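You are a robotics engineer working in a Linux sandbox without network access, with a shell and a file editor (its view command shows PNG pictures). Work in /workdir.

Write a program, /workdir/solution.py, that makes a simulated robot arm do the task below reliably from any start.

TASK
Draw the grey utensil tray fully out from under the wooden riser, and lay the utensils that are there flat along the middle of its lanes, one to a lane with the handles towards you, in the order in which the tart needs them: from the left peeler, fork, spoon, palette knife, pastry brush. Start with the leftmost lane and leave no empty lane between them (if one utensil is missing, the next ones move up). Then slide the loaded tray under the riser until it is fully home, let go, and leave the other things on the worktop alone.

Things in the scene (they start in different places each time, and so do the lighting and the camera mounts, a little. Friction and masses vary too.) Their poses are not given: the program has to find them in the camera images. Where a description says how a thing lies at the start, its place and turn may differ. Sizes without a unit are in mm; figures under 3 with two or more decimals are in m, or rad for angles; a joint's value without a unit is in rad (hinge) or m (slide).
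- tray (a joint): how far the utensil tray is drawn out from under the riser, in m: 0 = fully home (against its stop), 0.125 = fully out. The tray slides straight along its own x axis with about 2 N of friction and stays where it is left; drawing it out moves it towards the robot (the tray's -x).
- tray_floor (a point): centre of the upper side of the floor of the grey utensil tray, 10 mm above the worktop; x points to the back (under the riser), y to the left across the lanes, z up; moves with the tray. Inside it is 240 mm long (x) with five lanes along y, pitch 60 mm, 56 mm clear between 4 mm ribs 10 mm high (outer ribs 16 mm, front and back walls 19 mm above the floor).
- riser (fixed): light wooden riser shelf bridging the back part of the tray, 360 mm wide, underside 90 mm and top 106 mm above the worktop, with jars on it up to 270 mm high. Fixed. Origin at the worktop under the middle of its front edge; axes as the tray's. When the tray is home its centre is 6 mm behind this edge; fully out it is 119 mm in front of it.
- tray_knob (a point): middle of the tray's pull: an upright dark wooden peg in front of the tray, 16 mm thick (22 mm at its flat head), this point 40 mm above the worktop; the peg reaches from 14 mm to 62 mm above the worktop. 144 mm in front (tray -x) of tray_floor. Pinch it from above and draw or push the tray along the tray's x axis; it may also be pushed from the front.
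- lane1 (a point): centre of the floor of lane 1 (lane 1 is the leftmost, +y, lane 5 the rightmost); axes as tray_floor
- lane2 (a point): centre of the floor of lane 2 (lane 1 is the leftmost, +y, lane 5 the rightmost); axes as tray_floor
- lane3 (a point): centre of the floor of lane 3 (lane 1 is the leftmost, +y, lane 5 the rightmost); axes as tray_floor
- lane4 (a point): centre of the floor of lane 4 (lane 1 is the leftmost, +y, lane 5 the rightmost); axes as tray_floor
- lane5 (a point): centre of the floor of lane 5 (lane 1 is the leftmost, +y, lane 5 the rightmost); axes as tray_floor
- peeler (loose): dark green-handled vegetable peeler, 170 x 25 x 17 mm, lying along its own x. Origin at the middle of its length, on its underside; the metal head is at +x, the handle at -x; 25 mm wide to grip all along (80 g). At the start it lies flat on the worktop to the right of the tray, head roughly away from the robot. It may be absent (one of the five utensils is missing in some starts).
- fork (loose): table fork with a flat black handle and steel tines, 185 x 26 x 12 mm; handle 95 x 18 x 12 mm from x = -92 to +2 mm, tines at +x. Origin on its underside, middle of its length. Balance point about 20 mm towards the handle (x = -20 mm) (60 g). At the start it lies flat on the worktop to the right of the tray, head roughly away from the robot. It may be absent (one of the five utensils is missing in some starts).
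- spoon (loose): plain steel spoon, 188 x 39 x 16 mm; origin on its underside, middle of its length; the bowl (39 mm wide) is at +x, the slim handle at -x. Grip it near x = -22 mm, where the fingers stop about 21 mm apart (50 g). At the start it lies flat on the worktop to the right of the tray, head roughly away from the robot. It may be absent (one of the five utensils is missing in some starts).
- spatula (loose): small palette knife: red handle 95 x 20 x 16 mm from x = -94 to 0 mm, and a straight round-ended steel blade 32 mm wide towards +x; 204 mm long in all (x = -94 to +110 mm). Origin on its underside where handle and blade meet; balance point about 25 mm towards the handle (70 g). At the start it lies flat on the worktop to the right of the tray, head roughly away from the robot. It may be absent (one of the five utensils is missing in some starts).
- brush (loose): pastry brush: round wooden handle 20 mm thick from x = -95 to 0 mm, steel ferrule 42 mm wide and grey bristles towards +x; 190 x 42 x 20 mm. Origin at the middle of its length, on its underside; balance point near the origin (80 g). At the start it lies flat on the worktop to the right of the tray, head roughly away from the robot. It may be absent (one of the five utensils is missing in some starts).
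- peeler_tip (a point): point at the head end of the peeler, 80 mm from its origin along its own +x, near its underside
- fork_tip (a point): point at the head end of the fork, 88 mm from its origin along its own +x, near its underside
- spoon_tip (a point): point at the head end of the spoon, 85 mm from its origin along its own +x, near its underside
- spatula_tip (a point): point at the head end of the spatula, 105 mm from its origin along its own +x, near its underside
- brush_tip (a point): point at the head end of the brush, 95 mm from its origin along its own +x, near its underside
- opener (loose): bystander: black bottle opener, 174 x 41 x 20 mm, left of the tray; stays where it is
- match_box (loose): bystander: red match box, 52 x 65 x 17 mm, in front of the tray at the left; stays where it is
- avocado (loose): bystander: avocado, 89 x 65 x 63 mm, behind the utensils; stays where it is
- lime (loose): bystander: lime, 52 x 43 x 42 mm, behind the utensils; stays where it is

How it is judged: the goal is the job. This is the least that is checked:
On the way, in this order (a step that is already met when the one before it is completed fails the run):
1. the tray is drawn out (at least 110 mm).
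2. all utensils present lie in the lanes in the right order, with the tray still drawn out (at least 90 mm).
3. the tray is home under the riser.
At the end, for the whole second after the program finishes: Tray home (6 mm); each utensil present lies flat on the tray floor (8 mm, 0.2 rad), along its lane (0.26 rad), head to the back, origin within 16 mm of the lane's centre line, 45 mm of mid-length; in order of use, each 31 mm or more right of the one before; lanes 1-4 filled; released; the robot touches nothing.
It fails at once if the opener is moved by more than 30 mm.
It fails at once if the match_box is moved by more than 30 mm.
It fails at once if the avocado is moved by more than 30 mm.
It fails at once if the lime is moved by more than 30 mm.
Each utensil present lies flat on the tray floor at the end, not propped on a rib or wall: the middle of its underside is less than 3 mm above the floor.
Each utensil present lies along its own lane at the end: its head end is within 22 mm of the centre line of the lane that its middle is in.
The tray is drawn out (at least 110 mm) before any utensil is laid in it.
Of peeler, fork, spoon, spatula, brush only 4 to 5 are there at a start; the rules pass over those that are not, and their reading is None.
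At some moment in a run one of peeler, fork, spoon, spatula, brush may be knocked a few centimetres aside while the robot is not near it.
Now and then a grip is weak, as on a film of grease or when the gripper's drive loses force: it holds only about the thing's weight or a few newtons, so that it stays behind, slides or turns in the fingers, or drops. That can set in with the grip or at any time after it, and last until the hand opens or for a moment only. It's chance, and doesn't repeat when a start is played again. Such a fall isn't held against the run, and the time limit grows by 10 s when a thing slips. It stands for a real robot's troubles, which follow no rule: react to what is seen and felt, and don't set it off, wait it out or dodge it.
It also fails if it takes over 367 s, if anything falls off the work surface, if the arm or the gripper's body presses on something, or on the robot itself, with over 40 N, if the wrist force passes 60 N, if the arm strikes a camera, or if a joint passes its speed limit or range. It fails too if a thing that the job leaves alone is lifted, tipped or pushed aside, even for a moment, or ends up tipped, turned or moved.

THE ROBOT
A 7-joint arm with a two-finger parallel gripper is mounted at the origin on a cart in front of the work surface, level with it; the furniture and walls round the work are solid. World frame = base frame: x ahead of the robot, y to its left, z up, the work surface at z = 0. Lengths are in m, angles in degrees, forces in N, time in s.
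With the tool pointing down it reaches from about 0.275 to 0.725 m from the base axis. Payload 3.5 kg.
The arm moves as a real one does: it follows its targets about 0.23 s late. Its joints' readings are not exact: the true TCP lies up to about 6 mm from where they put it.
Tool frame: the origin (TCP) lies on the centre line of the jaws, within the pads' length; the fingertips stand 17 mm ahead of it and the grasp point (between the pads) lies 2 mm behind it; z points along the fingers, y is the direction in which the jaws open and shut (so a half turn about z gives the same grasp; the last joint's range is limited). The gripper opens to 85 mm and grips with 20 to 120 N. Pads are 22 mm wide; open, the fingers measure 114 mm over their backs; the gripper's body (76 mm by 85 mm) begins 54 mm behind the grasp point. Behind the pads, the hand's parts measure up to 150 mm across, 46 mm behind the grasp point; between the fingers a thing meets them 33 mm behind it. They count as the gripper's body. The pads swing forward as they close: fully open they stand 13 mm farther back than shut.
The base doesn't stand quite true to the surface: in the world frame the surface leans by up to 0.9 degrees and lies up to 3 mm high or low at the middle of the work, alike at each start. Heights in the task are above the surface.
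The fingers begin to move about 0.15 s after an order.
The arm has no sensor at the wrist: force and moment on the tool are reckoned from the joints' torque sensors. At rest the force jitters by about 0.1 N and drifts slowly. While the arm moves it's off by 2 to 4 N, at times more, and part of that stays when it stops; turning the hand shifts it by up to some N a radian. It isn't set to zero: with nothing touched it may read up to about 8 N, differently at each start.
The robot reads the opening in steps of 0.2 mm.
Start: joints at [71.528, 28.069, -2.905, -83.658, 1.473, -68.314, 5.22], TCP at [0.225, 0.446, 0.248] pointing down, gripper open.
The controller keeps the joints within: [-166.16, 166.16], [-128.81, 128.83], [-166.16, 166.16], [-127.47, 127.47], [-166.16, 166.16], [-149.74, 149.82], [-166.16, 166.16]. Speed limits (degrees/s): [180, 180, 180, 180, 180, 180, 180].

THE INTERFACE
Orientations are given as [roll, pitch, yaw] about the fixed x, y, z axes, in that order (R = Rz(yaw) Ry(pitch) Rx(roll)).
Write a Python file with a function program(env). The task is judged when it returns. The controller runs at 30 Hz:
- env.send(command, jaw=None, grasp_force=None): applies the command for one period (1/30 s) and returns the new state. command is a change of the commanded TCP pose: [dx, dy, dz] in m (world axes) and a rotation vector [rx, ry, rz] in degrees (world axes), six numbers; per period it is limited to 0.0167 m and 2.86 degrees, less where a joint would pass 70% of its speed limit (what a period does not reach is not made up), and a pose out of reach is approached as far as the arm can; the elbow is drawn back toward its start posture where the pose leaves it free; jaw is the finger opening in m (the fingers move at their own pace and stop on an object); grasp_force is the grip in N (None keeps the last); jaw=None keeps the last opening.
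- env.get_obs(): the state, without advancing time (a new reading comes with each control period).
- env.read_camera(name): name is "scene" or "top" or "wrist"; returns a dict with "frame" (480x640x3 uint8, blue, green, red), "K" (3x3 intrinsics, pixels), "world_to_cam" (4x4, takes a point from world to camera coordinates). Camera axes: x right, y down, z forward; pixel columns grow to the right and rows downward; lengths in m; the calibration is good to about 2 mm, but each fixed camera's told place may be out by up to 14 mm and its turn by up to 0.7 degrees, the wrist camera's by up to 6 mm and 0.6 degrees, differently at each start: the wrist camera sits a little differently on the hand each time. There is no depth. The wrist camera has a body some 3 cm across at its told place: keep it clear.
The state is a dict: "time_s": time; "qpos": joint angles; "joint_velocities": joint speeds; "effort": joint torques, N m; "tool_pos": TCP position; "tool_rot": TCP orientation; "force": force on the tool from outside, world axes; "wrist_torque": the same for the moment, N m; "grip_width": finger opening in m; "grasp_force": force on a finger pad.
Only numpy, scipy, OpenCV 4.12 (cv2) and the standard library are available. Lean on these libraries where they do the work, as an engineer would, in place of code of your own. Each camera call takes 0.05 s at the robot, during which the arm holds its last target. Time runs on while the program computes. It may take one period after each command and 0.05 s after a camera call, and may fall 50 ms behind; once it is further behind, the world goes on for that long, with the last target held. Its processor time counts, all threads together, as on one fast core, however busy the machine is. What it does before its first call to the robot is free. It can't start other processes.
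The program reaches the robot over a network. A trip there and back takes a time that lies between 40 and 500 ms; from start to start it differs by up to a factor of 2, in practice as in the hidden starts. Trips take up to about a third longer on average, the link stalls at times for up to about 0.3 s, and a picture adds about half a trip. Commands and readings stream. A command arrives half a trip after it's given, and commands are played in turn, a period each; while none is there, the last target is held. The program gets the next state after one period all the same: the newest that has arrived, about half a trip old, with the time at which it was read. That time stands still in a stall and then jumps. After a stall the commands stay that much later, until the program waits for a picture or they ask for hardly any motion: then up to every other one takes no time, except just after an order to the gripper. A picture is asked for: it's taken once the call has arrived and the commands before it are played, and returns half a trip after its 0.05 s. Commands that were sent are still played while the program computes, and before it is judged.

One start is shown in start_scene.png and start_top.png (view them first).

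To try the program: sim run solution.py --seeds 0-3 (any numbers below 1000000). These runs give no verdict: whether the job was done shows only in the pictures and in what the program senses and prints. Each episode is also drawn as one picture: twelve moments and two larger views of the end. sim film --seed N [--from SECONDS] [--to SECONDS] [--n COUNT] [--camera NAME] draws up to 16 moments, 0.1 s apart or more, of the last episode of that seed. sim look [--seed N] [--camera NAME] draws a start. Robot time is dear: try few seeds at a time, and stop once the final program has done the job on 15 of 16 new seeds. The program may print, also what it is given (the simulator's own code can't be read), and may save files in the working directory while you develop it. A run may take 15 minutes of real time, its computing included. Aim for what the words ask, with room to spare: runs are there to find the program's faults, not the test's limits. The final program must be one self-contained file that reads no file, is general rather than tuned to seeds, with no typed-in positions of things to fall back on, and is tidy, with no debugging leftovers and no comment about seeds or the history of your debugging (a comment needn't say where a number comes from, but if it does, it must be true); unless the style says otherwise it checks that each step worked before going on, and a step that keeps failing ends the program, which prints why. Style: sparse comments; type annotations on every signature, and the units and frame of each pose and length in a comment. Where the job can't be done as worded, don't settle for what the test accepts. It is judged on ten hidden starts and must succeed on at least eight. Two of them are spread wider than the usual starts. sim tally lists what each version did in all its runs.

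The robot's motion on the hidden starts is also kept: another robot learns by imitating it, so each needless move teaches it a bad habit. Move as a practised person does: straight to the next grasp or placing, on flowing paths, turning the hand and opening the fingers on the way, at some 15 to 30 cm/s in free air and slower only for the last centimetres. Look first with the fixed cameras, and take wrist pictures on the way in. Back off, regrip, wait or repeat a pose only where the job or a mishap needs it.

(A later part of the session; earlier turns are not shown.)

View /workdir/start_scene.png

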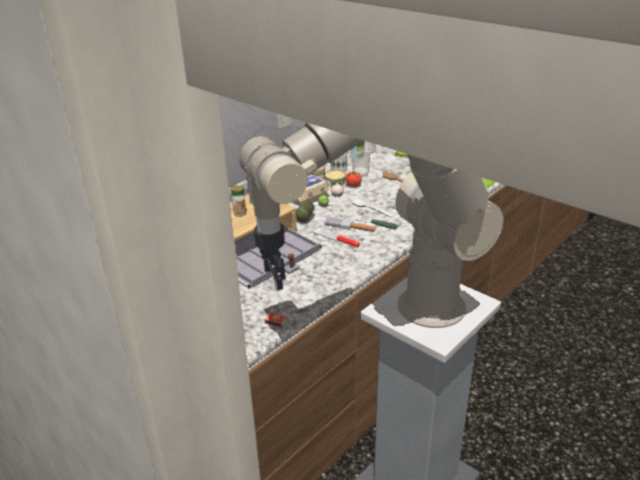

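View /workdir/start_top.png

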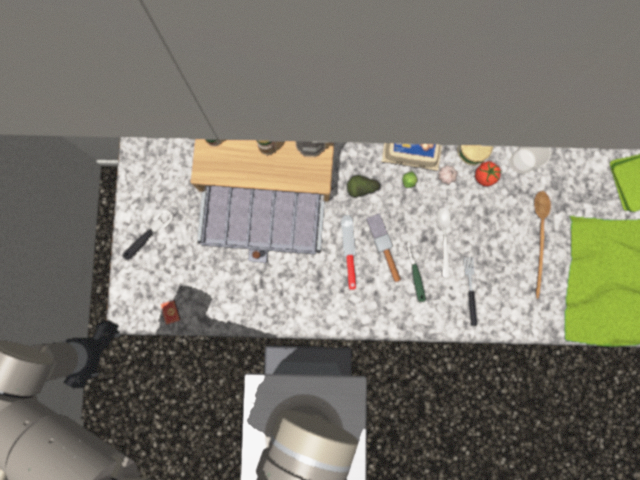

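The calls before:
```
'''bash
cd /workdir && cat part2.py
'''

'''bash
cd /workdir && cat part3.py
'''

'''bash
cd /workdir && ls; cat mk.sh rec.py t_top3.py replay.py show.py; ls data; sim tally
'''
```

```text


def find_tray_yaw(view: View, tray: Array) -> float:
    """World yaw of the tray, from the lines of its front wall; tray is its rough pose."""
    area = Map(view, shifted(tray, -0.12), (0.06, 0.16), WALL_TOP - 0.004)
    slope = area.slopes(0.7)[0] * cv2.erode(area.valid.astype(np.uint8), np.ones((7, 7), np.uint8))

    def sharpness(yaw: float) -> float:
        wall = np.append(shifted(tray, -0.123)[:2], yaw)
        origin = area.pixels(to_world(wall, [-0.012, -0.14]))
        return float(np.sum(cv2.warpAffine(slope, np.c_[turn(yaw), origin], (24, 280), flags=WARP).mean(0) ** 2))

    return float(max(tray[2] + np.radians(np.arange(-3, 3.01, 0.1)), key=sharpness))


def head_edge_share(kind: Kind, area: Map, pose: Array) -> float:
    """0..1: how clearly the sides of the utensil's head show if it lies at pose."""
    xs = np.arange(kind.handle_end + 0.005, 0.075, 0.002)
    half = kind.half_width(xs)
    along_x, along_y = area.slopes(0.8)
    across = np.abs(along_y * np.cos(pose[2]) - along_x * np.sin(pose[2])).astype(np.float32)
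    edge = np.where(area.valid, ramp(cv2.dilate(across, np.ones((3, 3), np.uint8)), 0.02, 0.07), 0.3).astype(np.float32)
    sides = area.pixels(to_world(pose, np.c_[np.tile(xs, 2), np.r_[half, -half]])).astype(np.float32)
    return float(cv2.remap(edge, sides[None], None, cv2.INTER_LINEAR).mean())


# ---------------------------------------------------------------- wrist camera


def project(K: Array, cam_to_frame: Array, points: Array) -> Array:
    """Pixels of points (m) given in the frame that the camera's pose is given in."""
    local = (points - cam_to_frame[:3, 3]) @ cam_to_frame[:3, :3]
    return local[:, :2] / local[:, 2:] * K[0, 0] + K[:2, 2]


class WristCamera:
    """The wrist camera; where it really sits on the hand is found from the pads in its pictures."""

    def __init__(self, told_mount: Array) -> None:
        self.told_mount = told_mount  # camera to tool, 4x4, m
        self.mount = told_mount
        self.pad_points, self.pad_pixels = np.zeros((0, 3)), np.zeros((0, 2))  # m, tool frame; pixels

    def view(self, picture: dict[str, Array], opening: float) -> View:
        """The view of a picture taken at a jaw opening (m), the fingers and their links masked out."""
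        half, tip = opening / 2, fingertip_z(opening)
        finger = [(x, half + y, tip - z) for x in (-0.011, 0.011) for y, z in ((0, 0), (0.008, 0), (0, 0.04), (0.016, 0.014))]
        link = [(x, y, z) for x in (-0.02, 0.012)
                for y, z in ((half + 0.004, tip - 0.036), (half + 0.03, tip - 0.036), (0.015, -0.055), (0.075, -0.05))]
        body = [(x, y, z) for x in (-0.04, 0.021) for y in (0, 0.075) for z in (-0.056, -0.07)]
        hand = np.zeros(picture["frame"].shape[:2], np.uint8)
        for part in (finger, link, body):
            for side in (-1, 1):
                pixels = project(picture["K"], self.mount, np.array(part) * [1, side, 1])
                hand |= fill(hand.shape, cv2.convexHull(pixels.astype(np.float32))[:, 0])
        return View(picture["frame"], picture["K"], self.tool_pose(picture) @ self.mount, 1 - grown(hand, 2))

    def tool_pose(self, picture: dict[str, Array]) -> Array:
        """Tool to world (4x4, m) at the moment of the picture."""
        return np.linalg.inv(self.told_mount @ picture["world_to_cam"])

    def calibrate(self, picture: dict[str, Array], opening: float) -> None:
        """Refine the mount with a picture of the empty hand at a jaw opening (m)."""
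        points = np.array([[PAD_CORNER_X, side * opening / 2, fingertip_z(opening)] for side in (-1, 1)])
        pixels = [self.find_pad(picture, point) for point in points]
        if any(pixel is None for pixel in pixels):
            return
        self.pad_points, self.pad_pixels = np.vstack([self.pad_points, points]), np.vstack([self.pad_pixels, pixels])

        def mount(error: Array) -> Array:
            """The mount for an error of shift and roll, each as a share of its usual size."""
            change = np.eye(4)
            change[:3, 3], change[:2, :2] = 0.005 * error[:3], turn(0.01 * error[3])
            return self.told_mount @ change

        def residuals(error: Array) -> Array:
            return np.append(error, 2 * (project(picture["K"], mount(error), self.pad_points) - self.pad_pixels))

        self.mount = mount(least_squares(residuals, np.zeros(4), loss="soft_l1", ftol=1e-3).x)

    def find_pad(self, picture: dict[str, Array], corner: Array) -> Optional[Array]:
        """Pixel of a pad's tip corner (m, tool frame): where its long edge meets its end, dark on light."""
        light = np.log(cv2.cvtColor(picture["frame"], cv2.COLOR_BGR2GRAY).astype(np.float32) + 10)
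        right, down = cv2.Sobel(light, -1, 1, 0, ksize=1), cv2.Sobel(light, -1, 0, 1, ksize=1)
        near, far = project(picture["K"], self.mount, np.array([corner, corner * [-1, 1, 1]]))
        side, lean = int(np.sign(corner[1])), (far[0] - near[0]) / (far[1] - near[1])
        reach = 10 if len(self.pad_points) > 2 else 38  # pixels
        left, top = np.round(near).astype(int) - reach

        def window(image: Array, du: int, dv: int) -> Array:
            return image[top + dv:, left + du:][:2 * reach + 1, :2 * reach + 1]

        edge = -side * np.mean([window(right, round(k * lean), k) for k in range(6, 40)], axis=0)
        end = -np.mean([window(down, side * k, 0) for k in range(2, 8)], axis=0)
        both = np.minimum(edge, end) + 0.3 * (edge + end)
        row, column = np.array(np.unravel_index(both[1:-1, 1:-1].argmax(), (2 * reach - 1,) * 2)) + 1
        if min(edge[row, column], end[row, column]) < 0.25:
            return None
        triples = np.array([edge[row, column - 1:column + 2], end[row - 1:row + 2, column]])
        peak = (triples @ [0.5, 0, -0.5]) / np.minimum(triples @ [1, -2, 1], -1e-3)
        return [left + column, top + row] + np.clip(peak, -1, 1)


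# ---------------------------------------------------------------- motion


@dataclass(frozen=True)
class Leg:
    """A straight stretch of a path."""

    to: Array  # TCP [x, y, z, yaw], m and rad, world; the tool points down
    speed: float  # m/s
    jaw: Optional[float] = None  # m, ordered as the leg begins


class Arm:
    """Streams smooth paths to the robot and keeps the commanded pose."""

    PERIOD = 1 / 30  # s
    TURN_RATE = np.radians(65)  # per s
    START = np.array([0.225, 0.446, 0.248])  # m, world: the commanded TCP before the first command

    def __init__(self, env: Any) -> None:
        self.env = env
        self.state = env.get_obs()
        at_start = np.linalg.norm(self.state["tool_pos"] - self.START) < 0.012
        self.target = np.append(self.START if at_start else self.state["tool_pos"], np.radians(self.state["tool_rot"][2]))

    @property
    def opening(self) -> float:
        return float(self.state["grip_width"])

    def send(self, step: Array, jaw: Optional[float] = None) -> None:
        self.state = self.env.send([*step[:3], 0.0, 0.0, np.degrees(step[3])], jaw=jaw, grasp_force=GRIP_FORCE)
        self.target = self.target + step

    def move(self, legs: Sequence[Leg], easing: float = 0.4, stop: Optional[Callable[[], bool]] = None) -> bool:
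        """Follow the legs, rounding corners and ends over easing (s); False if stop cut the path short."""
        knots = np.array([self.target] + [leg.to for leg in legs])
        spans = np.diff(knots, axis=0)
        durations = [max(np.linalg.norm(span[:3]) / leg.speed, abs(span[3]) / self.TURN_RATE, 1e-3)
                     for span, leg in zip(spans, legs)]
        times = np.append(0, np.cumsum(durations)) / self.PERIOD
        ticks = np.arange(np.ceil(times[-1]) + 1)
        raw = np.diff([np.interp(ticks, times, column) for column in knots.T]).T
        window = np.hanning(round(easing / self.PERIOD) + 2)[1:-1]
        orders = {int(t) + (len(window) // 2 if t else 0): leg.jaw for t, leg in zip(times, legs) if leg.jaw is not None}
        raw = np.vstack([np.zeros((len(window) - 1, 4)), raw])
        tick, completed = 0, True
        while tick < len(raw):
            recent = raw[tick:tick + len(window)]
            self.send(window[:len(recent)] @ recent / window.sum(), orders.get(tick))
            tick += 1
            if completed and stop is not None and stop():
                raw, completed = raw[:tick + len(window) - 1], False
        return completed

    def hold(self, seconds: float, jaw: Optional[float] = None) -> None:
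        for tick in range(max(1, round(seconds / self.PERIOD))):
            self.send(np.zeros(4), jaw if tick == 0 else None)

    def close(self) -> float:
        """Shut the fingers and return the opening (m) at which they stop."""
        history = [self.opening]
        self.hold(0.0, jaw=0.0)
        for _ in range(90):
            self.hold(0.0)
            history.append(self.opening)
            gripping = self.state["grasp_force"] > 0.5 * GRIP_FORCE and abs(history[-1] - history[-2]) < 0.0005
            still = history[-1] < history[0] - 0.002 and len(history) > 12 and np.ptp(history[-12:]) < 0.0005
            if gripping or still:
                break
        return self.opening

    def press(self, direction: Array, distance: float, speed: float, rest: Array, limit: float) -> bool:
        """Creep along a world direction for up to a distance (m); True once the force opposes by limit (N).

        rest is the force (N, world) read with nothing touched.
        """
        for _ in range(round(distance / (speed * self.PERIOD))):
            if self.resistance(direction, rest) > limit:
                return True
            self.send(np.append(direction * speed * self.PERIOD, 0))
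        return self.resistance(direction, rest) > limit

    def resistance(self, direction: Array, rest: Array) -> float:
        return float((rest - self.state["force"]) @ direction)

    def picture(self, name: str) -> dict[str, Array]:
        picture = self.env.read_camera(name)
        self.state = self.env.get_obs()
        return picture
```

```text


# ---------------------------------------------------------------- the job

FREE, BRISK, GENTLE, CREEP = 0.28, 0.16, 0.05, 0.0045  # m/s
DOWN = np.array([0.0, 0.0, -1.0])
LOOK_HEIGHT, WIDE_LOOK_HEIGHT = 0.115, 0.19  # m, of the TCP for wrist pictures
CARRY_HEIGHT = 0.075  # m, of a carried utensil's underside: clear of the knob and the fruit
LOOK_OPENING = 0.052  # m, leaves a view of a handle between the fingers
ATTEMPTS = 5
FORK_NECK = (0.023, 0.007)  # m, x and width: where a finger fits in when the fork lies against a rib
# Gaps between a finger and a utensil on the way down, each with the depth of grip it is worth giving up; m.
FINGER_GAPS = ((0.010, 0.0), (0.007, 0.0004), (0.005, 0.0009), (0.0035, 0.0018), (0.002, 0.004), (0.0007, 0.009), (-0.0007, 0.012))


@dataclass(frozen=True)
class Grasp:
    """How a utensil is to be taken; lengths in m."""

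    along: float  # x of the TCP in the utensil's frame
    across: float  # its y
    width: float  # of the utensil there
    opening: float
    tip: float  # height of the fingertips
    hang: float  # fingertips above the utensil's underside
    cramped: bool  # ribs or neighbours are close enough to be met on the way down


def grid(xs: Any, ys: Any) -> Array:
    return np.stack(np.meshgrid(xs, ys, indexing="ij"), axis=-1)


class Job:
    def __init__(self, env: Any) -> None:
        self.arm = Arm(env)
        tool = np.eye(4)
        wrist = self.arm.picture("wrist")
        tool[:3, :3] = Rotation.from_euler("xyz", self.arm.state["tool_rot"], degrees=True).as_matrix()
        tool[:3, 3] = self.arm.state["tool_pos"]
        self.camera = WristCamera(np.linalg.inv(wrist["world_to_cam"] @ tool))
        top = self.arm.picture("top")
        view = View(top["frame"], top["K"], np.linalg.inv(top["world_to_cam"]), np.ones(top["frame"].shape[:2], np.uint8))
        self.home, self.out = survey_tray(view)  # tray's pose when home; how far it is drawn out, m
        found = survey_utensils(view, self.tray)
        self.poses = {kind: found[kind][0] for kind in KINDS}  # in the order of use
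        # One utensil may be absent. If the top camera cannot tell, the wrist camera will.
        faintest = min(KINDS, key=lambda kind: found[kind][1] - (0.1 if kind is SPOON else 0))
        margin = found[faintest][1] - (0.49 if faintest is SPOON else 0.35)
        self.doubtful = faintest if 0 <= margin < 0.08 else None
        if margin < 0:
            del self.poses[faintest]
        self.tries: Counter[Kind] = Counter()
        self.seen_close: set[Kind] = set()
        print("tray", self.home, round(self.out, 4), *[f"{k.name[:5]} {p} {s:.2f}" for k, (p, s) in found.items()])  # DEV

    @property
    def tray(self) -> Array:
        return shifted(self.home, -self.out)

    @property
    def riser_x(self) -> float:
        """Tray x (m) of the riser's front edge."""
        return self.out - HOME_BEHIND_EDGE

    def run(self) -> None:
        self.clear_tray_path()
        self.locate_tray()
        self.slide_tray(TRAVEL)
        self.load_tray()
        self.slide_tray(0.0)
        self.arm.move([Leg(self.at(shifted(self.tray, KNOB_X), KNOB_TOP + 0.05), BRISK)])
        print("Done:", ", ".join(kind.name for kind in self.poses), "laid in the tray, and the tray is home.")

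    # ---- geometry

    def at(self, pose: Array, height: float) -> Array:
        """TCP [x, y, z, yaw] (world) at a height over the pose, the yaw within the last joint's range."""
        easiest = np.arctan2(pose[1], pose[0]) + 0.25
        return np.array([pose[0], pose[1], worktop_z(pose) + height, easiest + wrap(pose[2] - easiest)])

    def route(self, start: Array, goal: Array, limit: float) -> list[Leg]:
        """Legs from start to goal (TCP, world) that keep before tray x = limit (m) along the riser."""
        (x0, y0), (x1, y1) = to_local(self.tray, [start[:2], goal[:2]])
        corner_y = max(-RISER_HALF_WIDTH - 0.08, min(y0, y1))
        if max(y0, y1) > corner_y and max(x0, x1) > limit + 0.005:
            share = (corner_y - y0) / (y1 - y0)
            if x0 + share * (x1 - x0) > limit + 0.005:
                via = start + share * (goal - start)
                via[:3] = *to_world(self.tray, [limit, corner_y]), max(start[2], goal[2])
                return [Leg(via, FREE), Leg(goal, FREE)]
        return [Leg(goal, FREE)]

    def travel(self, goal: Array, jaw: Optional[float]) -> None:
        """Take the empty hand up clear of the tray and over to goal (TCP, world)."""
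        legs, start = [], self.arm.target.copy()
        clear_z = worktop_z(start) + KNOB_TOP + 0.025
        if start[2] < clear_z:
            start[2] = clear_z
            legs.append(Leg(start, BRISK))
        first, *rest = self.route(start, goal, self.riser_x - 0.1)
        self.arm.move([*legs, Leg(first.to, first.speed, jaw), *rest])

    def terrain(self, points: Array, without: Kind) -> Array:
        """Height (m) of the tray, the riser and the other utensils at world points."""
        x, y = np.moveaxis(to_local(self.tray, points), -1, 0)
        in_tray = (abs(x) < TRAY_HALF[0]) & (abs(y) < TRAY_HALF[1] + 0.012)
        height = np.select(
            [(x > self.riser_x) & (abs(y) < RISER_HALF_WIDTH), np.hypot(x - KNOB_X, y) < 0.012,
             in_tray & (abs(x) > 0.120), in_tray & (abs(y) > 0.148), in_tray & (abs(y % LANE_PITCH - 0.030) < 0.002),
             in_tray, (abs(x - KNOB_X) < 0.02) & (abs(y) < 0.026)],
            [0.106, KNOB_TOP, WALL_TOP, 0.026, RIB_TOP, FLOOR, 0.014])
        for kind, pose in self.poses.items():
            if kind is not without:
                x, y = np.moveaxis(to_local(pose, points), -1, 0)
                height = np.maximum(height, (abs(y) < kind.half_width(x)) * (self.base(pose) + kind.thickness))
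        return height

    def base(self, pose: Array) -> float:
        """Height (m) of the floor under a utensil at pose: the tray's or the worktop's."""
        return FLOOR if np.all(abs(to_local(self.tray, pose[:2])) < TRAY_HALF) else 0.0

    def underside(self, kind: Kind, pose: Array) -> Callable[[float], float]:
        """Height (m) of the utensil's underside along its x, as it would rest on what is beneath it."""
        xs = np.arange(kind.profile[0][0] + 4, kind.profile[-1][0] - 3, 2) * MM
        points = grid(xs, np.linspace(-1, 1, 9))
        points[..., 1] *= np.maximum(kind.half_width(xs) - 0.003, 0)[:, None]
        beneath = self.terrain(to_world(pose, points), kind)
        beneath = np.where(beneath < KNOB_TOP, beneath, 0).max(1)
        slopes = np.linspace(-0.3, 0.3, 61)
        levels = (beneath - slopes[:, None] * (xs - kind.grip_x)).max(1)
        return lambda x: float(levels.min() + slopes[levels.argmin()] * (x - kind.grip_x))

    def plan_grasp(self, kind: Kind) -> Grasp:
        """The deepest grasp near the balance point for which the fingers and the hand have room."""
        pose, options = self.poses[kind], []
        underside = self.underside(kind, pose)

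        def highest(along: float, length: float, inner: float, outer: float) -> float:
            points = grid(along + np.linspace(-length, length, 9), np.linspace(inner, outer, 12))
            return float(self.terrain(to_world(pose, points), kind).max())

        def finger(along: float, face: float) -> tuple[float, float, float]:
            """For the finger beside the face at y (m): the cost, its gap, and how low its tip can go."""
            choices, side = [], np.sign(face)
            for gap, cost in FINGER_GAPS:
                y = face + side * gap
                lowest = max(highest(along, 0.012, face, y + side * 0.008), highest(along, 0.012, y, y + side * 0.015) - 0.009)
                choices.append((lowest + cost, cost, gap, lowest))
                if lowest == 0:
                    break
            return min(choices)[1:]

        places = [(kind.grip_x - back, kind.grip_width) for back in np.arange(0, 0.051, 0.01)]
        for along, width in places + [FORK_NECK] * (kind is FORK):
            (left_cost, left, left_low), (right_cost, right, right_low) = (finger(along, s * width / 2) for s in (1, -1))
            lowest = max(left_low, right_low, highest(along, 0.045, -0.08, 0.08) - 0.058)
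            tip = max(lowest + 0.0015, min(underside(along), lowest) + kind.tip_height)
            hang = max(kind.tip_height, tip - underside(along))
            cost = (hang - kind.tip_height + left_cost + right_cost + 0.06 * abs(along - kind.grip_x)
                    + 0.02 * (hang > kind.thickness - 0.003))
            cramped = lowest > 0 or min(left, right) < 0.005
            options.append((cost, Grasp(along, (left - right) / 2, width, width + left + right, tip, hang, cramped)))
            if cost < 0.0006:
                break
        return min(options, key=lambda option: option[0])[1]

    def lane_pose(self, kind: Kind) -> Array:
        return shifted(self.tray, -kind.middle_x, (2 - list(self.poses).index(kind)) * LANE_PITCH)

    def well_laid(self, kind: Kind) -> bool:
        """Whether it lies along the middle of its lane; one that resists centring need only lie inside it."""
        lane, pose = self.lane_pose(kind), self.poses[kind]
        outline = to_local(lane, to_world(pose, kind.outline())) - [kind.middle_x, 0]
        off_centre = abs(to_local(lane, pose[:2])[1])
        return bool(np.all(abs(outline) < [0.1225, 0.031]) and off_centre < (0.009 if self.tries[kind] < 3 else 0.015))

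    # ---- looking

    def look_from(self, goal: Array) -> View:
        """Take the empty hand to goal (TCP, world), or as near as the riser allows, and take a wrist picture."""
        x, y = to_local(self.tray, goal[:2])
        if abs(y) < RISER_HALF_WIDTH + 0.07:
            goal = np.r_[to_world(self.tray, [min(x, self.riser_x - 0.05), y]), goal[2:]]
        self.travel(goal, LOOK_OPENING)
        picture = self.arm.picture("wrist")
        if abs(self.arm.opening - LOOK_OPENING) < 0.0005 and len(self.camera.pad_points) < 8:
            self.camera.calibrate(picture, self.arm.opening)
        print(f"  t={self.arm.state['time_s']:.1f} look", len(self.camera.pad_points), (self.camera.mount - self.camera.told_mount)[:3, 3] * 1e3)  # DEV
        return self.camera.view(picture, self.arm.opening)

    def look(self) -> View:
        return self.camera.view(self.arm.picture("wrist"), self.arm.opening)

    def sight(self, kind: Kind, view: View, guess: Array, radius: Any, swing: float,
              height: Optional[float] = None) -> tuple[Array, float]:
        """The utensil's pose in a wrist view, and the share of it in sight: 0 if it is not there.

        A height (m) is given for one between the fingers, whose black would hide the fork's handle.
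        """
        by_steel = kind is SPOON or (kind is FORK and height is not None)
        height = self.base(guess) + kind.thickness / 2 if height is None else height
        reach = 0.115 * np.minimum(1, abs(turn(guess[2])[:, 0]) + swing + 0.25)
        area = Map(view, guess, reach + np.max(radius), height)
        area.valid &= ~area.region(self.tray, box(self.riser_x, 1, RISER_HALF_WIDTH))
        for other, pose in self.poses.items():
            if other is not kind and (by_steel or (kind, other) == (FORK, PEELER)):
                area.valid &= ~area.region(pose, other.outline(), 1)
        if by_steel:
            in_tray = area.region(self.tray, box(-0.122, 0.122, 0.148))
            area.valid &= in_tray | ~area.region(self.tray, box(-0.134, 1, 0.174))
            stencil, cues = STEEL_STENCILS[kind], steel_cues(area, in_tray)
        else:
            stencil, cues = HANDLE_STENCILS[kind], handle_cues(kind, area, True)
        pose, score = stencil.find(cues, area, guess, radius, swing)
        share = stencil.share_in(area, pose)
        within = np.all(abs(to_local(np.append(guess[:2], pose[2]), pose[:2])) < np.add(radius, 0.002))
        found = within and score > (0.32 if by_steel else 0.45) * share
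        if swing > np.pi / 2 and not by_steel:
            reverse = shifted(pose, kind.profile[0][0] * MM + kind.handle_end) + [0, 0, np.pi]
            pose = max(pose, reverse, key=lambda p: head_edge_share(kind, area, p) + 0.1 * np.cos(p[2] - guess[2]))
        print(f"    sight {kind.name} d={to_local(guess, pose[:2]) * 1e3} dyaw={np.degrees(wrap(pose[2] - guess[2])):.1f} score {score / max(share, .01):.2f} share {share:.2f} {found}")  # DEV
        self.arm.env.notes.append((len(self.arm.env.pics) - 1, kind.name, view.K, view.cam_to_world, None, np.packbits(view.clear), guess, radius, swing, height, pose, score, share, self.tray, {k.name: p for k, p in self.poses.items()}))  # DEV
        return np.append(pose[:2], wrap(pose[2])), share if found else 0.0

    def spot(self, kind: Kind, view: View, radius: Any, swing: float, least: float, height: Optional[float] = None) -> float:
        """Update the utensil's pose if at least this share of it is seen; returns the share, else 0."""
        pose, share = self.sight(kind, view, self.poses[kind], radius, swing, height)
        if share < least:
            return 0.0
        self.poses[kind] = pose
        self.seen_close.add(kind)
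        return share

    def shift_unseen(self, offset: Array) -> None:
        """Apply an error of the top camera (m, world) to the utensils that only it has seen."""
        for kind in set(self.poses) - self.seen_close:
            self.poses[kind] = self.poses[kind] + [*offset, 0]

    def approach(self, kind: Kind, lost: bool) -> bool:
        """Bring the hand over the utensil and fix its pose and its neighbours'; False if it is not found."""
        for _ in range(3):
            guess, first_sight = self.poses[kind], kind not in self.seen_close
            view = self.look_from(self.at(shifted(guess, kind.grip_x), LOOK_HEIGHT))
            share = 0.0 if lost else self.spot(kind, view, 0.03, 0.2, 0.7)
            share = share or self.spot(kind, view, 0.11, np.pi if lost else 1.2, 0.35)
            if share >= 0.7:
                break
            if not share and ((kind is self.doubtful and first_sight) or not self.search(kind)):
                return False
        if share < 0.5:
            return False
        if first_sight and np.linalg.norm(self.poses[kind][:2] - guess[:2]) < 0.02:
            self.shift_unseen(self.poses[kind][:2] - guess[:2])
        for other, pose in self.poses.items():
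            along, across = abs(to_local(self.poses[kind], pose[:2]))
            if other is not kind and along < 0.06 and across < 0.12 and not self.spot(other, view, 0.015, 0.07, 0.5):
                self.spot(other, view, 0.1, 0.6, 0.7)
        return True

    def search(self, kind: Kind) -> bool:
        """Look for a lost utensil from higher up, over the tray and the worktop, nearest first."""
        last = self.poses[kind]
        stops = [np.array([self.tray[0] - 0.02, self.tray[1] - offset, 0.0]) for offset in (0.0, 0.28, 0.56)]
        for stop in sorted(stops, key=lambda stop: np.linalg.norm(stop[:2] - last[:2])):
            view = self.look_from(self.at(stop, WIDE_LOOK_HEIGHT))
            pose, share = self.sight(kind, view, np.append(stop[:2], last[2]), 0.2, np.pi)
            if share > 0.4:
                self.poses[kind] = pose
                return True
        return False

    # ---- utensils

    def descend(self, goal: Array, jaw: Optional[float] = None) -> None:
        """Line up over goal (TCP, world) on the way down, and arrive gently."""
        above = np.clip(self.arm.target[2] - goal[2], 0.007, 0.045)
        self.arm.move([Leg(goal + [0, 0, above, 0], BRISK, jaw), Leg(goal + [0, 0, 0.007, 0], 0.13), Leg(goal, GENTLE)], 0.33)

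    def feel_down(self, z: float) -> float:
        """Creep down to world z (m) where something may be in the way; returns how far short it stopped."""
        self.arm.hold(0.5)
        if self.arm.press(DOWN, self.arm.target[2] - z, CREEP, self.arm.state["force"], 5.0):
            self.arm.move([Leg(np.r_[self.arm.target[:2], self.arm.state["tool_pos"][2] + 0.001, self.arm.target[3]], GENTLE)], 0.1)
        return max(0.0, self.arm.target[2] - z)

    def transfer(self, kind: Kind, goal: Array) -> bool:
        """Pick the utensil up from under the hand and lay it at the goal pose; False if it was lost on the way."""
        grasp = self.plan_grasp(kind)
        low, hang = self.at(shifted(self.poses[kind], grasp.along, grasp.across), grasp.tip + fingertip_z(grasp.width)), grasp.hang
        if grasp.cramped:
            self.descend(low + [0, 0, kind.thickness, 0], grasp.opening)
            hang += self.feel_down(low[2])
        else:
            self.descend(low, grasp.opening)
        width = self.arm.close()
        print(f"  t={self.arm.state['time_s']:.1f} {kind.name} {grasp} width {width:.4f} F {self.arm.state['force']}")  # DEV
        if width < 0.004:
            self.arm.hold(0.3, grasp.opening)
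            return False

        def dropped() -> bool:
            """Whether the fingers have shut on nothing; until then the utensil's pose follows the hand."""
            if self.arm.opening > width - 0.003:
                hand = np.append(self.arm.state["tool_pos"][:2], np.radians(self.arm.state["tool_rot"][2]))
                self.poses[kind] = shifted(hand, -grasp.along)
            return self.arm.opening < 0.5 * width

        # The carry ends with the fingertips still above the handle's height, in case it falls on the way.
        hang = min(hang, kind.thickness - 0.002)
        tip, base, place = fingertip_z(width), self.base(goal), shifted(goal, grasp.along)
        short_way = np.linalg.norm(self.arm.target[:2] - place[:2]) < 0.04
        carry = hang + tip + (WALL_TOP + 0.012 if short_way else CARRY_HEIGHT)
        lifted, over = self.at(self.arm.target[[0, 1, 3]], carry), self.at(place, carry)
        poised = self.at(place, base + kind.thickness + 0.002 + tip)
        limit = to_local(self.tray, place[:2])[0] if base else 1.0
        legs = [Leg(lifted, BRISK), *self.route(lifted, over, limit), Leg(poised + [0, 0, 0.01, 0], 0.13), Leg(poised, 0.07)]
        if not self.arm.move(legs, 0.47, dropped):
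            return False
        picture = self.arm.picture("wrist")
        if dropped():
            return False
        tool = self.camera.tool_pose(picture)
        held = shifted(np.append(tool[:2, 3], np.arctan2(tool[1, 0], tool[0, 0])), -grasp.along)
        height = tool[2, 3] - worktop_z(held) - tip - hang + kind.thickness / 2
        seen, share = self.sight(kind, self.camera.view(picture, self.arm.opening), held, (0.03, 0.002), 0.0, height)
        slid = to_local(held, seen[:2])[0] if share > 0.15 else None
        laid = self.at(shifted(place, -slid if slid and abs(slid) > 0.008 else 0.0), base + hang + 0.0008 + tip)
        # Ordered to just under the handle's width, the fingers grip as before but cannot shut over a fallen one.
        self.arm.hold(0.0, self.arm.opening - 0.001)
        if slid is None:
            self.feel_down(laid[2])
        else:
            self.arm.move([Leg(laid, GENTLE)], 0.27)
            self.arm.hold(0.1)
        self.arm.hold(0.23, self.arm.opening + 0.006)
        self.poses[kind] = goal
        return self.spot(kind, self.look(), (0.02, 0.006), 0.0, 0.15, base + kind.thickness / 2) > 0

    def place(self, kind: Kind, goal: Callable[[], Array], done: Callable[[], bool]) -> None:
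        """Move the utensil to the goal pose, taking it again as often as mishaps demand."""
        lost = False
        for _ in range(ATTEMPTS):
            if not self.approach(kind, lost):
                if kind is not self.doubtful or self.tries[kind]:
                    raise Failure(f"the {kind.name} is nowhere to be seen")
                del self.poses[kind]
                return
            if done():
                return
            self.tries[kind] += 1
            lost = not self.transfer(kind, goal())
            if not lost and done():
                return
            print(f"The {kind.name} did not arrive as it should; looking for it again.")
        raise Failure(f"the {kind.name} could not be laid down in {ATTEMPTS} attempts")

    def in_tray_path(self, kind: Kind) -> bool:
        """Whether the tray would meet the utensil, or leave the fingers no room beside it."""
        fingers = box(kind.grip_x - 0.015, kind.grip_x + 0.015, 0.022)
        x, y = to_local(self.home, to_world(self.poses[kind], np.vstack([kind.outline(), fingers]))).T
        return bool(np.any((x > -TRAVEL - TRAY_HALF[0] - 0.012) & (x < -TRAY_HALF[0] - self.out + 0.02)
                           & (abs(y) < TRAY_HALF[1] + 0.018)))

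    def free_spot(self, kind: Kind) -> Array:
        """A pose to the right of the tray, among the other utensils, with room for the fingers."""
        others = np.vstack([to_world(pose, np.c_[np.linspace(-0.095, 0.11, 12), np.zeros(12)])
                            for other, pose in self.poses.items() if other is not kind])
        x = float(np.clip(self.poses[kind][0], others[:, 0].min() + 0.1, others[:, 0].max() - 0.1))
        right_of_tray = to_world(self.home, [[-0.25, -0.22], [0, -0.22]])[:, 1].min()

        def merit(y: float) -> float:
            line = np.c_[x + np.linspace(-0.095, 0.11, 12), np.full(12, y)]
            return min(np.linalg.norm(line[:, None] - others, axis=2).min(), 0.06) + 0.02 * y

        return np.array([x, max(right_of_tray - np.arange(0, 0.4, 0.005), key=merit), 0.0])

    def clear_tray_path(self) -> None:
        for kind in list(self.poses):
            if self.in_tray_path(kind):
                print(f"The {kind.name} lies in the tray's way; moving it aside.")
                self.place(kind, lambda: self.free_spot(kind), lambda: not self.in_tray_path(kind))

    def load_tray(self) -> None:
        pending = list(self.poses)
        for _ in range(3):
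            for kind in pending:
                self.place(kind, lambda: self.lane_pose(kind), lambda: self.well_laid(kind))
            view = self.look_from(self.at(shifted(self.tray, -0.075), 0.16))
            self.track_knob(view, 0.03)
            pending = [kind for kind in self.poses if not (self.spot(kind, view, (0.04, 0.02), 0.14, 0.3) and self.well_laid(kind))]
            if not pending:
                return
            print("Not lying right:", ", ".join(kind.name for kind in pending))
        raise Failure("the utensils keep getting out of their lanes")

    # ---- tray

    def over_knob(self) -> View:
        return self.look_from(self.at(shifted(self.tray, KNOB_X - 0.015), LOOK_HEIGHT + 0.01))

    def track_knob(self, view: View, radius: float) -> Optional[Array]:
        """Update how far the tray is drawn out from the knob; returns its world [x, y] if it is seen."""
        knob, score = find_knob(view, shifted(self.tray, KNOB_X), radius)
        along, across = to_local(self.home, knob)
        print(f"  knob out {KNOB_X - along:.4f} across {across:.4f} score {score:.2f}")  # DEV
        if score < 0.4 or abs(across) > 0.008:
            return None
        self.out = KNOB_X - float(along)
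        return knob

    def locate_tray(self) -> None:
        """Fix the tray with the wrist camera on the way to the knob."""
        view, told = self.over_knob(), shifted(self.tray, KNOB_X)
        knob, score = find_knob(view, told, 0.05)
        if score < 0.4:
            raise Failure("the wrist camera does not see the tray's knob")
        yaw = find_tray_yaw(view, shifted(np.append(knob, told[2]), -KNOB_X))
        self.home = shifted(np.append(knob, yaw), self.out - KNOB_X)
        self.shift_unseen(knob - told[:2])
        print("  knob", (knob - told[:2]) * 1e3, round(score, 2), np.degrees([yaw, told[2]]))  # DEV

    def stroke(self, to: float) -> bool:
        """Pinch the knob, slide the tray to the stop at to (m drawn out) and let go; True if it got there."""
        way = 1 if to else -1
        direction = -way * np.append(turn(self.home[2])[:, 0], 0)

        def pinching(out: float) -> Array:
            return self.at(shifted(self.home, KNOB_X - out), KNOB_TOP - 0.009)

        def slipped() -> bool:
            """Whether the knob has left the fingers; until then the tray follows the hand."""
            if self.arm.opening > 0.012:
                self.out = KNOB_X - float(to_local(self.home, self.arm.state["tool_pos"][:2])[0])
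            return self.arm.opening <= 0.012

        self.descend(pinching(self.out), 0.044)
        rest, felt = self.arm.state["force"], False
        self.arm.close()
        settled = [0, 0, self.arm.state["tool_pos"][2] - self.arm.target[2], 0]
        legs = [Leg(pinching(to - way * 0.006) + settled, 0.13), Leg(pinching(to + way * 0.0035) + settled, 0.045)]
        self.arm.send(np.array(settled))
        held = not slipped() and self.arm.move(legs, 0.33, slipped)
        if held:
            for _ in range(18):
                if self.arm.resistance(direction, rest) < 8.0:
                    self.arm.hold(0.0)
            held_back = (self.arm.target[:3] - self.arm.state["tool_pos"]) @ direction
            felt = (held_back > 0.0025 and self.arm.resistance(direction, rest) > 4.0) or self.arm.press(direction, 0.005, 0.007, rest, 6.5)
            held = not slipped()
        print(f"  t={self.arm.state['time_s']:.1f} stroke held {held} felt {felt} w {self.arm.opening:.4f} F {self.arm.resistance(direction, rest):.1f} {self.arm.state['force'] - rest} out {self.out:.4f}")  # DEV
        self.arm.hold(0.3, 0.044)
        knob = self.track_knob(self.look(), 0.02) if held else None
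        if knob is not None and abs(self.out - to) < (0.007 if felt else 0.002):
            if felt:
                self.home, self.out = shifted(np.append(knob, self.home[2]), to - KNOB_X), to
            return True
        return False

    def slide_tray(self, to: float) -> None:
        for _ in range(ATTEMPTS):
            if self.stroke(to):
                return
            print("The tray did not reach its stop; taking the knob again.")
            if self.track_knob(self.over_knob(), 0.07) is None:
                raise Failure("the tray's knob is not to be seen")
        raise Failure(f"the tray did not reach its stop in {ATTEMPTS} attempts")


def program(env: Any) -> None:
    try:
        Job(env).run()
    except Failure as failure:
        print(f"Stopped: {failure}.")
```

```text
a1.py
a2.py
a3.py
a4.py
ba.pkl
data
dev.py
dev2.py
m.png
m0.png
m1.png
m2.png
m3.png
m4.png
mk.sh
old_part2.py
olddata
p2.pkl
part1.py
part2.py
part3.py
pics
pl.py
probe0.py
probe1.py
probe2.py
rec.py
replay.py
show.py
sp.pkl
start_scene.png
start_top.png
t1.py
t2.py
t_ba.py
t_ba2.py
t_ba3.py
t_cal.py
t_sp.py
t_sp2.py
t_sp3.py
t_top.py
t_top2.py
t_top3.py
t_ws.py
tops
touch.py
#!/bin/bash
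# usage: mk.sh out.py [extra.py]
cat part1.py part2.py part3.py $2 > $1
cat >> $1 <<'F'

_program = program
def program(env):
    import sys, traceback
    sys.path.insert(0, '/workdir')
    from rec import Rec
    np.set_printoptions(precision=3, suppress=True, linewidth=200, legacy='1.25')
    r = Rec(env)
    try:
        _program(r)
    except Exception:
        print(traceback.format_exc())
    r.save('run')
F
import pickle,time,numpy as np
class Rec:
    def __init__(s,env):
        s.env=env;s.pics=[];s.log=[];s.cmd=np.zeros(6);s.jaw=None;s.notes=[];s.n=[0,0,0]
        s.name=f'data/run_{time.time():.3f}.pkl';s.f=open(s.name,'wb');print('file',s.name)
    def get_obs(s): return s.env.get_obs()
    def send(s,c,jaw=None,grasp_force=None):
        o=s.env.send(c,jaw=jaw,grasp_force=grasp_force);s.cmd=s.cmd+c
        if jaw is not None:s.jaw=jaw
        s.log.append((s.cmd,s.jaw,o))
        if len(s.log)%5==0:s.save()
        return o
    def read_camera(s,n):
        c=s.env.read_camera(n);s.pics.append((n,c,s.env.get_obs(),len(s.log)));return c
    def save(s,tag=None):
        L=(s.pics,s.log,s.notes);pickle.dump([l[n:] for l,n in zip(L,s.n)],s.f);s.f.flush();s.n=[len(l) for l in L]
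def load(f):
    out=[[],[],[]];h=open(f,'rb')
    while True:
        try:c=pickle.load(h)
        except EOFError:return out
        for o,x in zip(out,c):o+=x
import glob,pickle,time
from part1 import *
from multiprocessing import Pool
np.set_printoptions(precision=2,suppress=True,linewidth=200)
c=pickle.load(open(sorted(glob.glob('data/p1_*'))[1],'rb'))[0][0][1]
def run(s):
    v=View(cv2.imread(f'tops/{s}.png'),c['K'],np.linalg.inv(c['world_to_cam']),np.ones((480,640),np.uint8))
    t=time.process_time();home,out=survey_tray(v);f=survey_utensils(v,shifted(home,-out))
    return [f[k][1] for k in KINDS]+[out*1e3,find_knob(v,shifted(home,KNOB_X-out),.02)[1],time.process_time()-t]
R=np.array(Pool(4).map(run,range(100)))
for i in range(5):o=np.argsort(R[:,i]);print(KINDS[i].name,R[o,i][:20],o[:20])
print(np.sort(R[:,5])[[0,1,2,-2,-1]],np.sort(R[:,6])[:5],R[:,7].mean(),(R[:,:5]<[.35,.35,.49,.35,.35]).sum(1).max())
import sys,glob,types,io,contextlib
exec(open('part1.py').read()+open('part2.py').read()+open('part3.py').read())
from rec import load
np.set_printoptions(precision=1,suppress=True,linewidth=200)
K={k.name:k for k in KINDS};outs=[]
for f in sorted(glob.glob('data/run_*')):
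    pics,log,notes=load(f);print(f)
    o=pics[0][2];T=np.eye(4);T[:3,:3]=Rotation.from_euler('xyz',o['tool_rot'],degrees=True).as_matrix();T[:3,3]=o['tool_pos']
    J=Job.__new__(Job);J.camera=WristCamera(np.linalg.inv(pics[0][1]['world_to_cam']@T));J.arm=types.SimpleNamespace(env=types.SimpleNamespace(notes=[],pics=[]))
    J.camera.calibrate(pics[2][1],pics[2][2]['grip_width']);J.out=.125
    for n in notes:
        w=pics[n[0]][2]['grip_width']
        if w>.04:continue
        J.home=shifted(n[13],.125);J.poses={K[k]:p for k,p in n[14].items()};v=J.camera.view(pics[n[0]][1],w)
        print(n[0],end='');J.sight(K[n[1]],v,n[6],(.03,.002) if n[8]==0 else (.02,.006),0.,n[9])
    im=pics[5][1]['frame'].copy();im[J.camera.view(pics[5][1],pics[5][2]['grip_width']).clear==0,0]|=96;outs.append(im[240:])
    im=pics[4][1]['frame'].copy();im[J.camera.view(pics[4][1],pics[4][2]['grip_width']).clear==0,0]|=96;outs.append(im[240:])
cv2.imwrite('m.png',np.vstack([np.hstack(outs[i:i+2]) for i in range(0,len(outs),2)]))
import sys,glob,pickle
exec(open('part1.py').read())
f=sys.argv[1] if sys.argv[1].endswith('pkl') else sorted(glob.glob('data/run_*'))[int(sys.argv[1])]
from rec import load;pics,log,notes=load(f);K={k.name:k for k in KINDS}
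idx=[i for i,p in enumerate(pics) if p[0]=='wrist'][1:]
if len(sys.argv)>2:idx=[i for i in idx if int(sys.argv[2])<=i<=int(sys.argv[3])]
outs=[]
for i in idx:
    im=pics[i][1]['frame'].copy()
    for n in notes:
        if n[0]==i:
            v=View(im,n[2],n[3],None);P=cv2.perspectiveTransform(to_world(n[10],K[n[1]].outline())[None],v.ground_to_pixel(n[9]))[0]
            cv2.polylines(im,[np.round(P).astype(np.int32)],True,(0,255,255) if n[11]>(.32 if n[1]=="spoon" else .5)*n[12] else (0,0,255),1)
    cv2.putText(im,f"{i} t={pics[i][2]['time_s']:.1f}",(5,470),0,1,(0,255,0),2);outs.append(cv2.resize(im,None,fx=.75,fy=.75,interpolation=cv2.INTER_AREA))
while len(outs)%4:outs.append(outs[0]*0)
cv2.imwrite('m.png',np.vstack([np.hstack(outs[i:i+4]) for i in range(0,len(outs),4)]))
p0_1799222103.777.pkl
p0_1799222104.020.pkl
p1_1799222210.449.pkl
p1_1799222213.699.pkl
run_1799225413.501.pkl
run_1799225413.528.pkl
run_1799225628.601.pkl
run_1799225628.646.pkl
run_1799225628.657.pkl
run_1799225628.936.pkl
version 1, probe0.py: 2 runs, on seeds 0-1; peak wrist force 0 N, highest fall 0 mm, largest shift of a thing to be left alone 0 mm
version 2, probe1.py: 2 runs, on seeds 0-1; peak wrist force 2 N, highest fall 0 mm, largest shift of a thing to be left alone 0 mm
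version 3, dev.py: 1 runs, on seeds 2; peak wrist force 62 N, highest fall 0 mm, largest shift of a thing to be left alone 0 mm
version 4, dev.py: 1 runs, on seeds 2; peak wrist force 30 N, highest fall 0 mm, largest shift of a thing to be left alone 0 mm
version 5, dev2.py: 2 runs, on seeds 3-4; peak wrist force 35 N, highest fall 0 mm, largest shift of a thing to be left alone 0 mm
version 6, probe2.py: 1 runs, on seeds 2; peak wrist force 1 N, highest fall 0 mm, largest shift of a thing to be left alone 0 mm
version 7, dev.py: 2 runs, on seeds 2-3; peak wrist force 41 N, highest fall 0 mm, largest shift of a thing to be left alone 0 mm
version 8, dev.py: 4 runs, on seeds 0,12,20,24; peak wrist force 61 N, highest fall 3 mm, largest shift of a thing to be left alone 0 mm
The program as it stands hasn't run.
```

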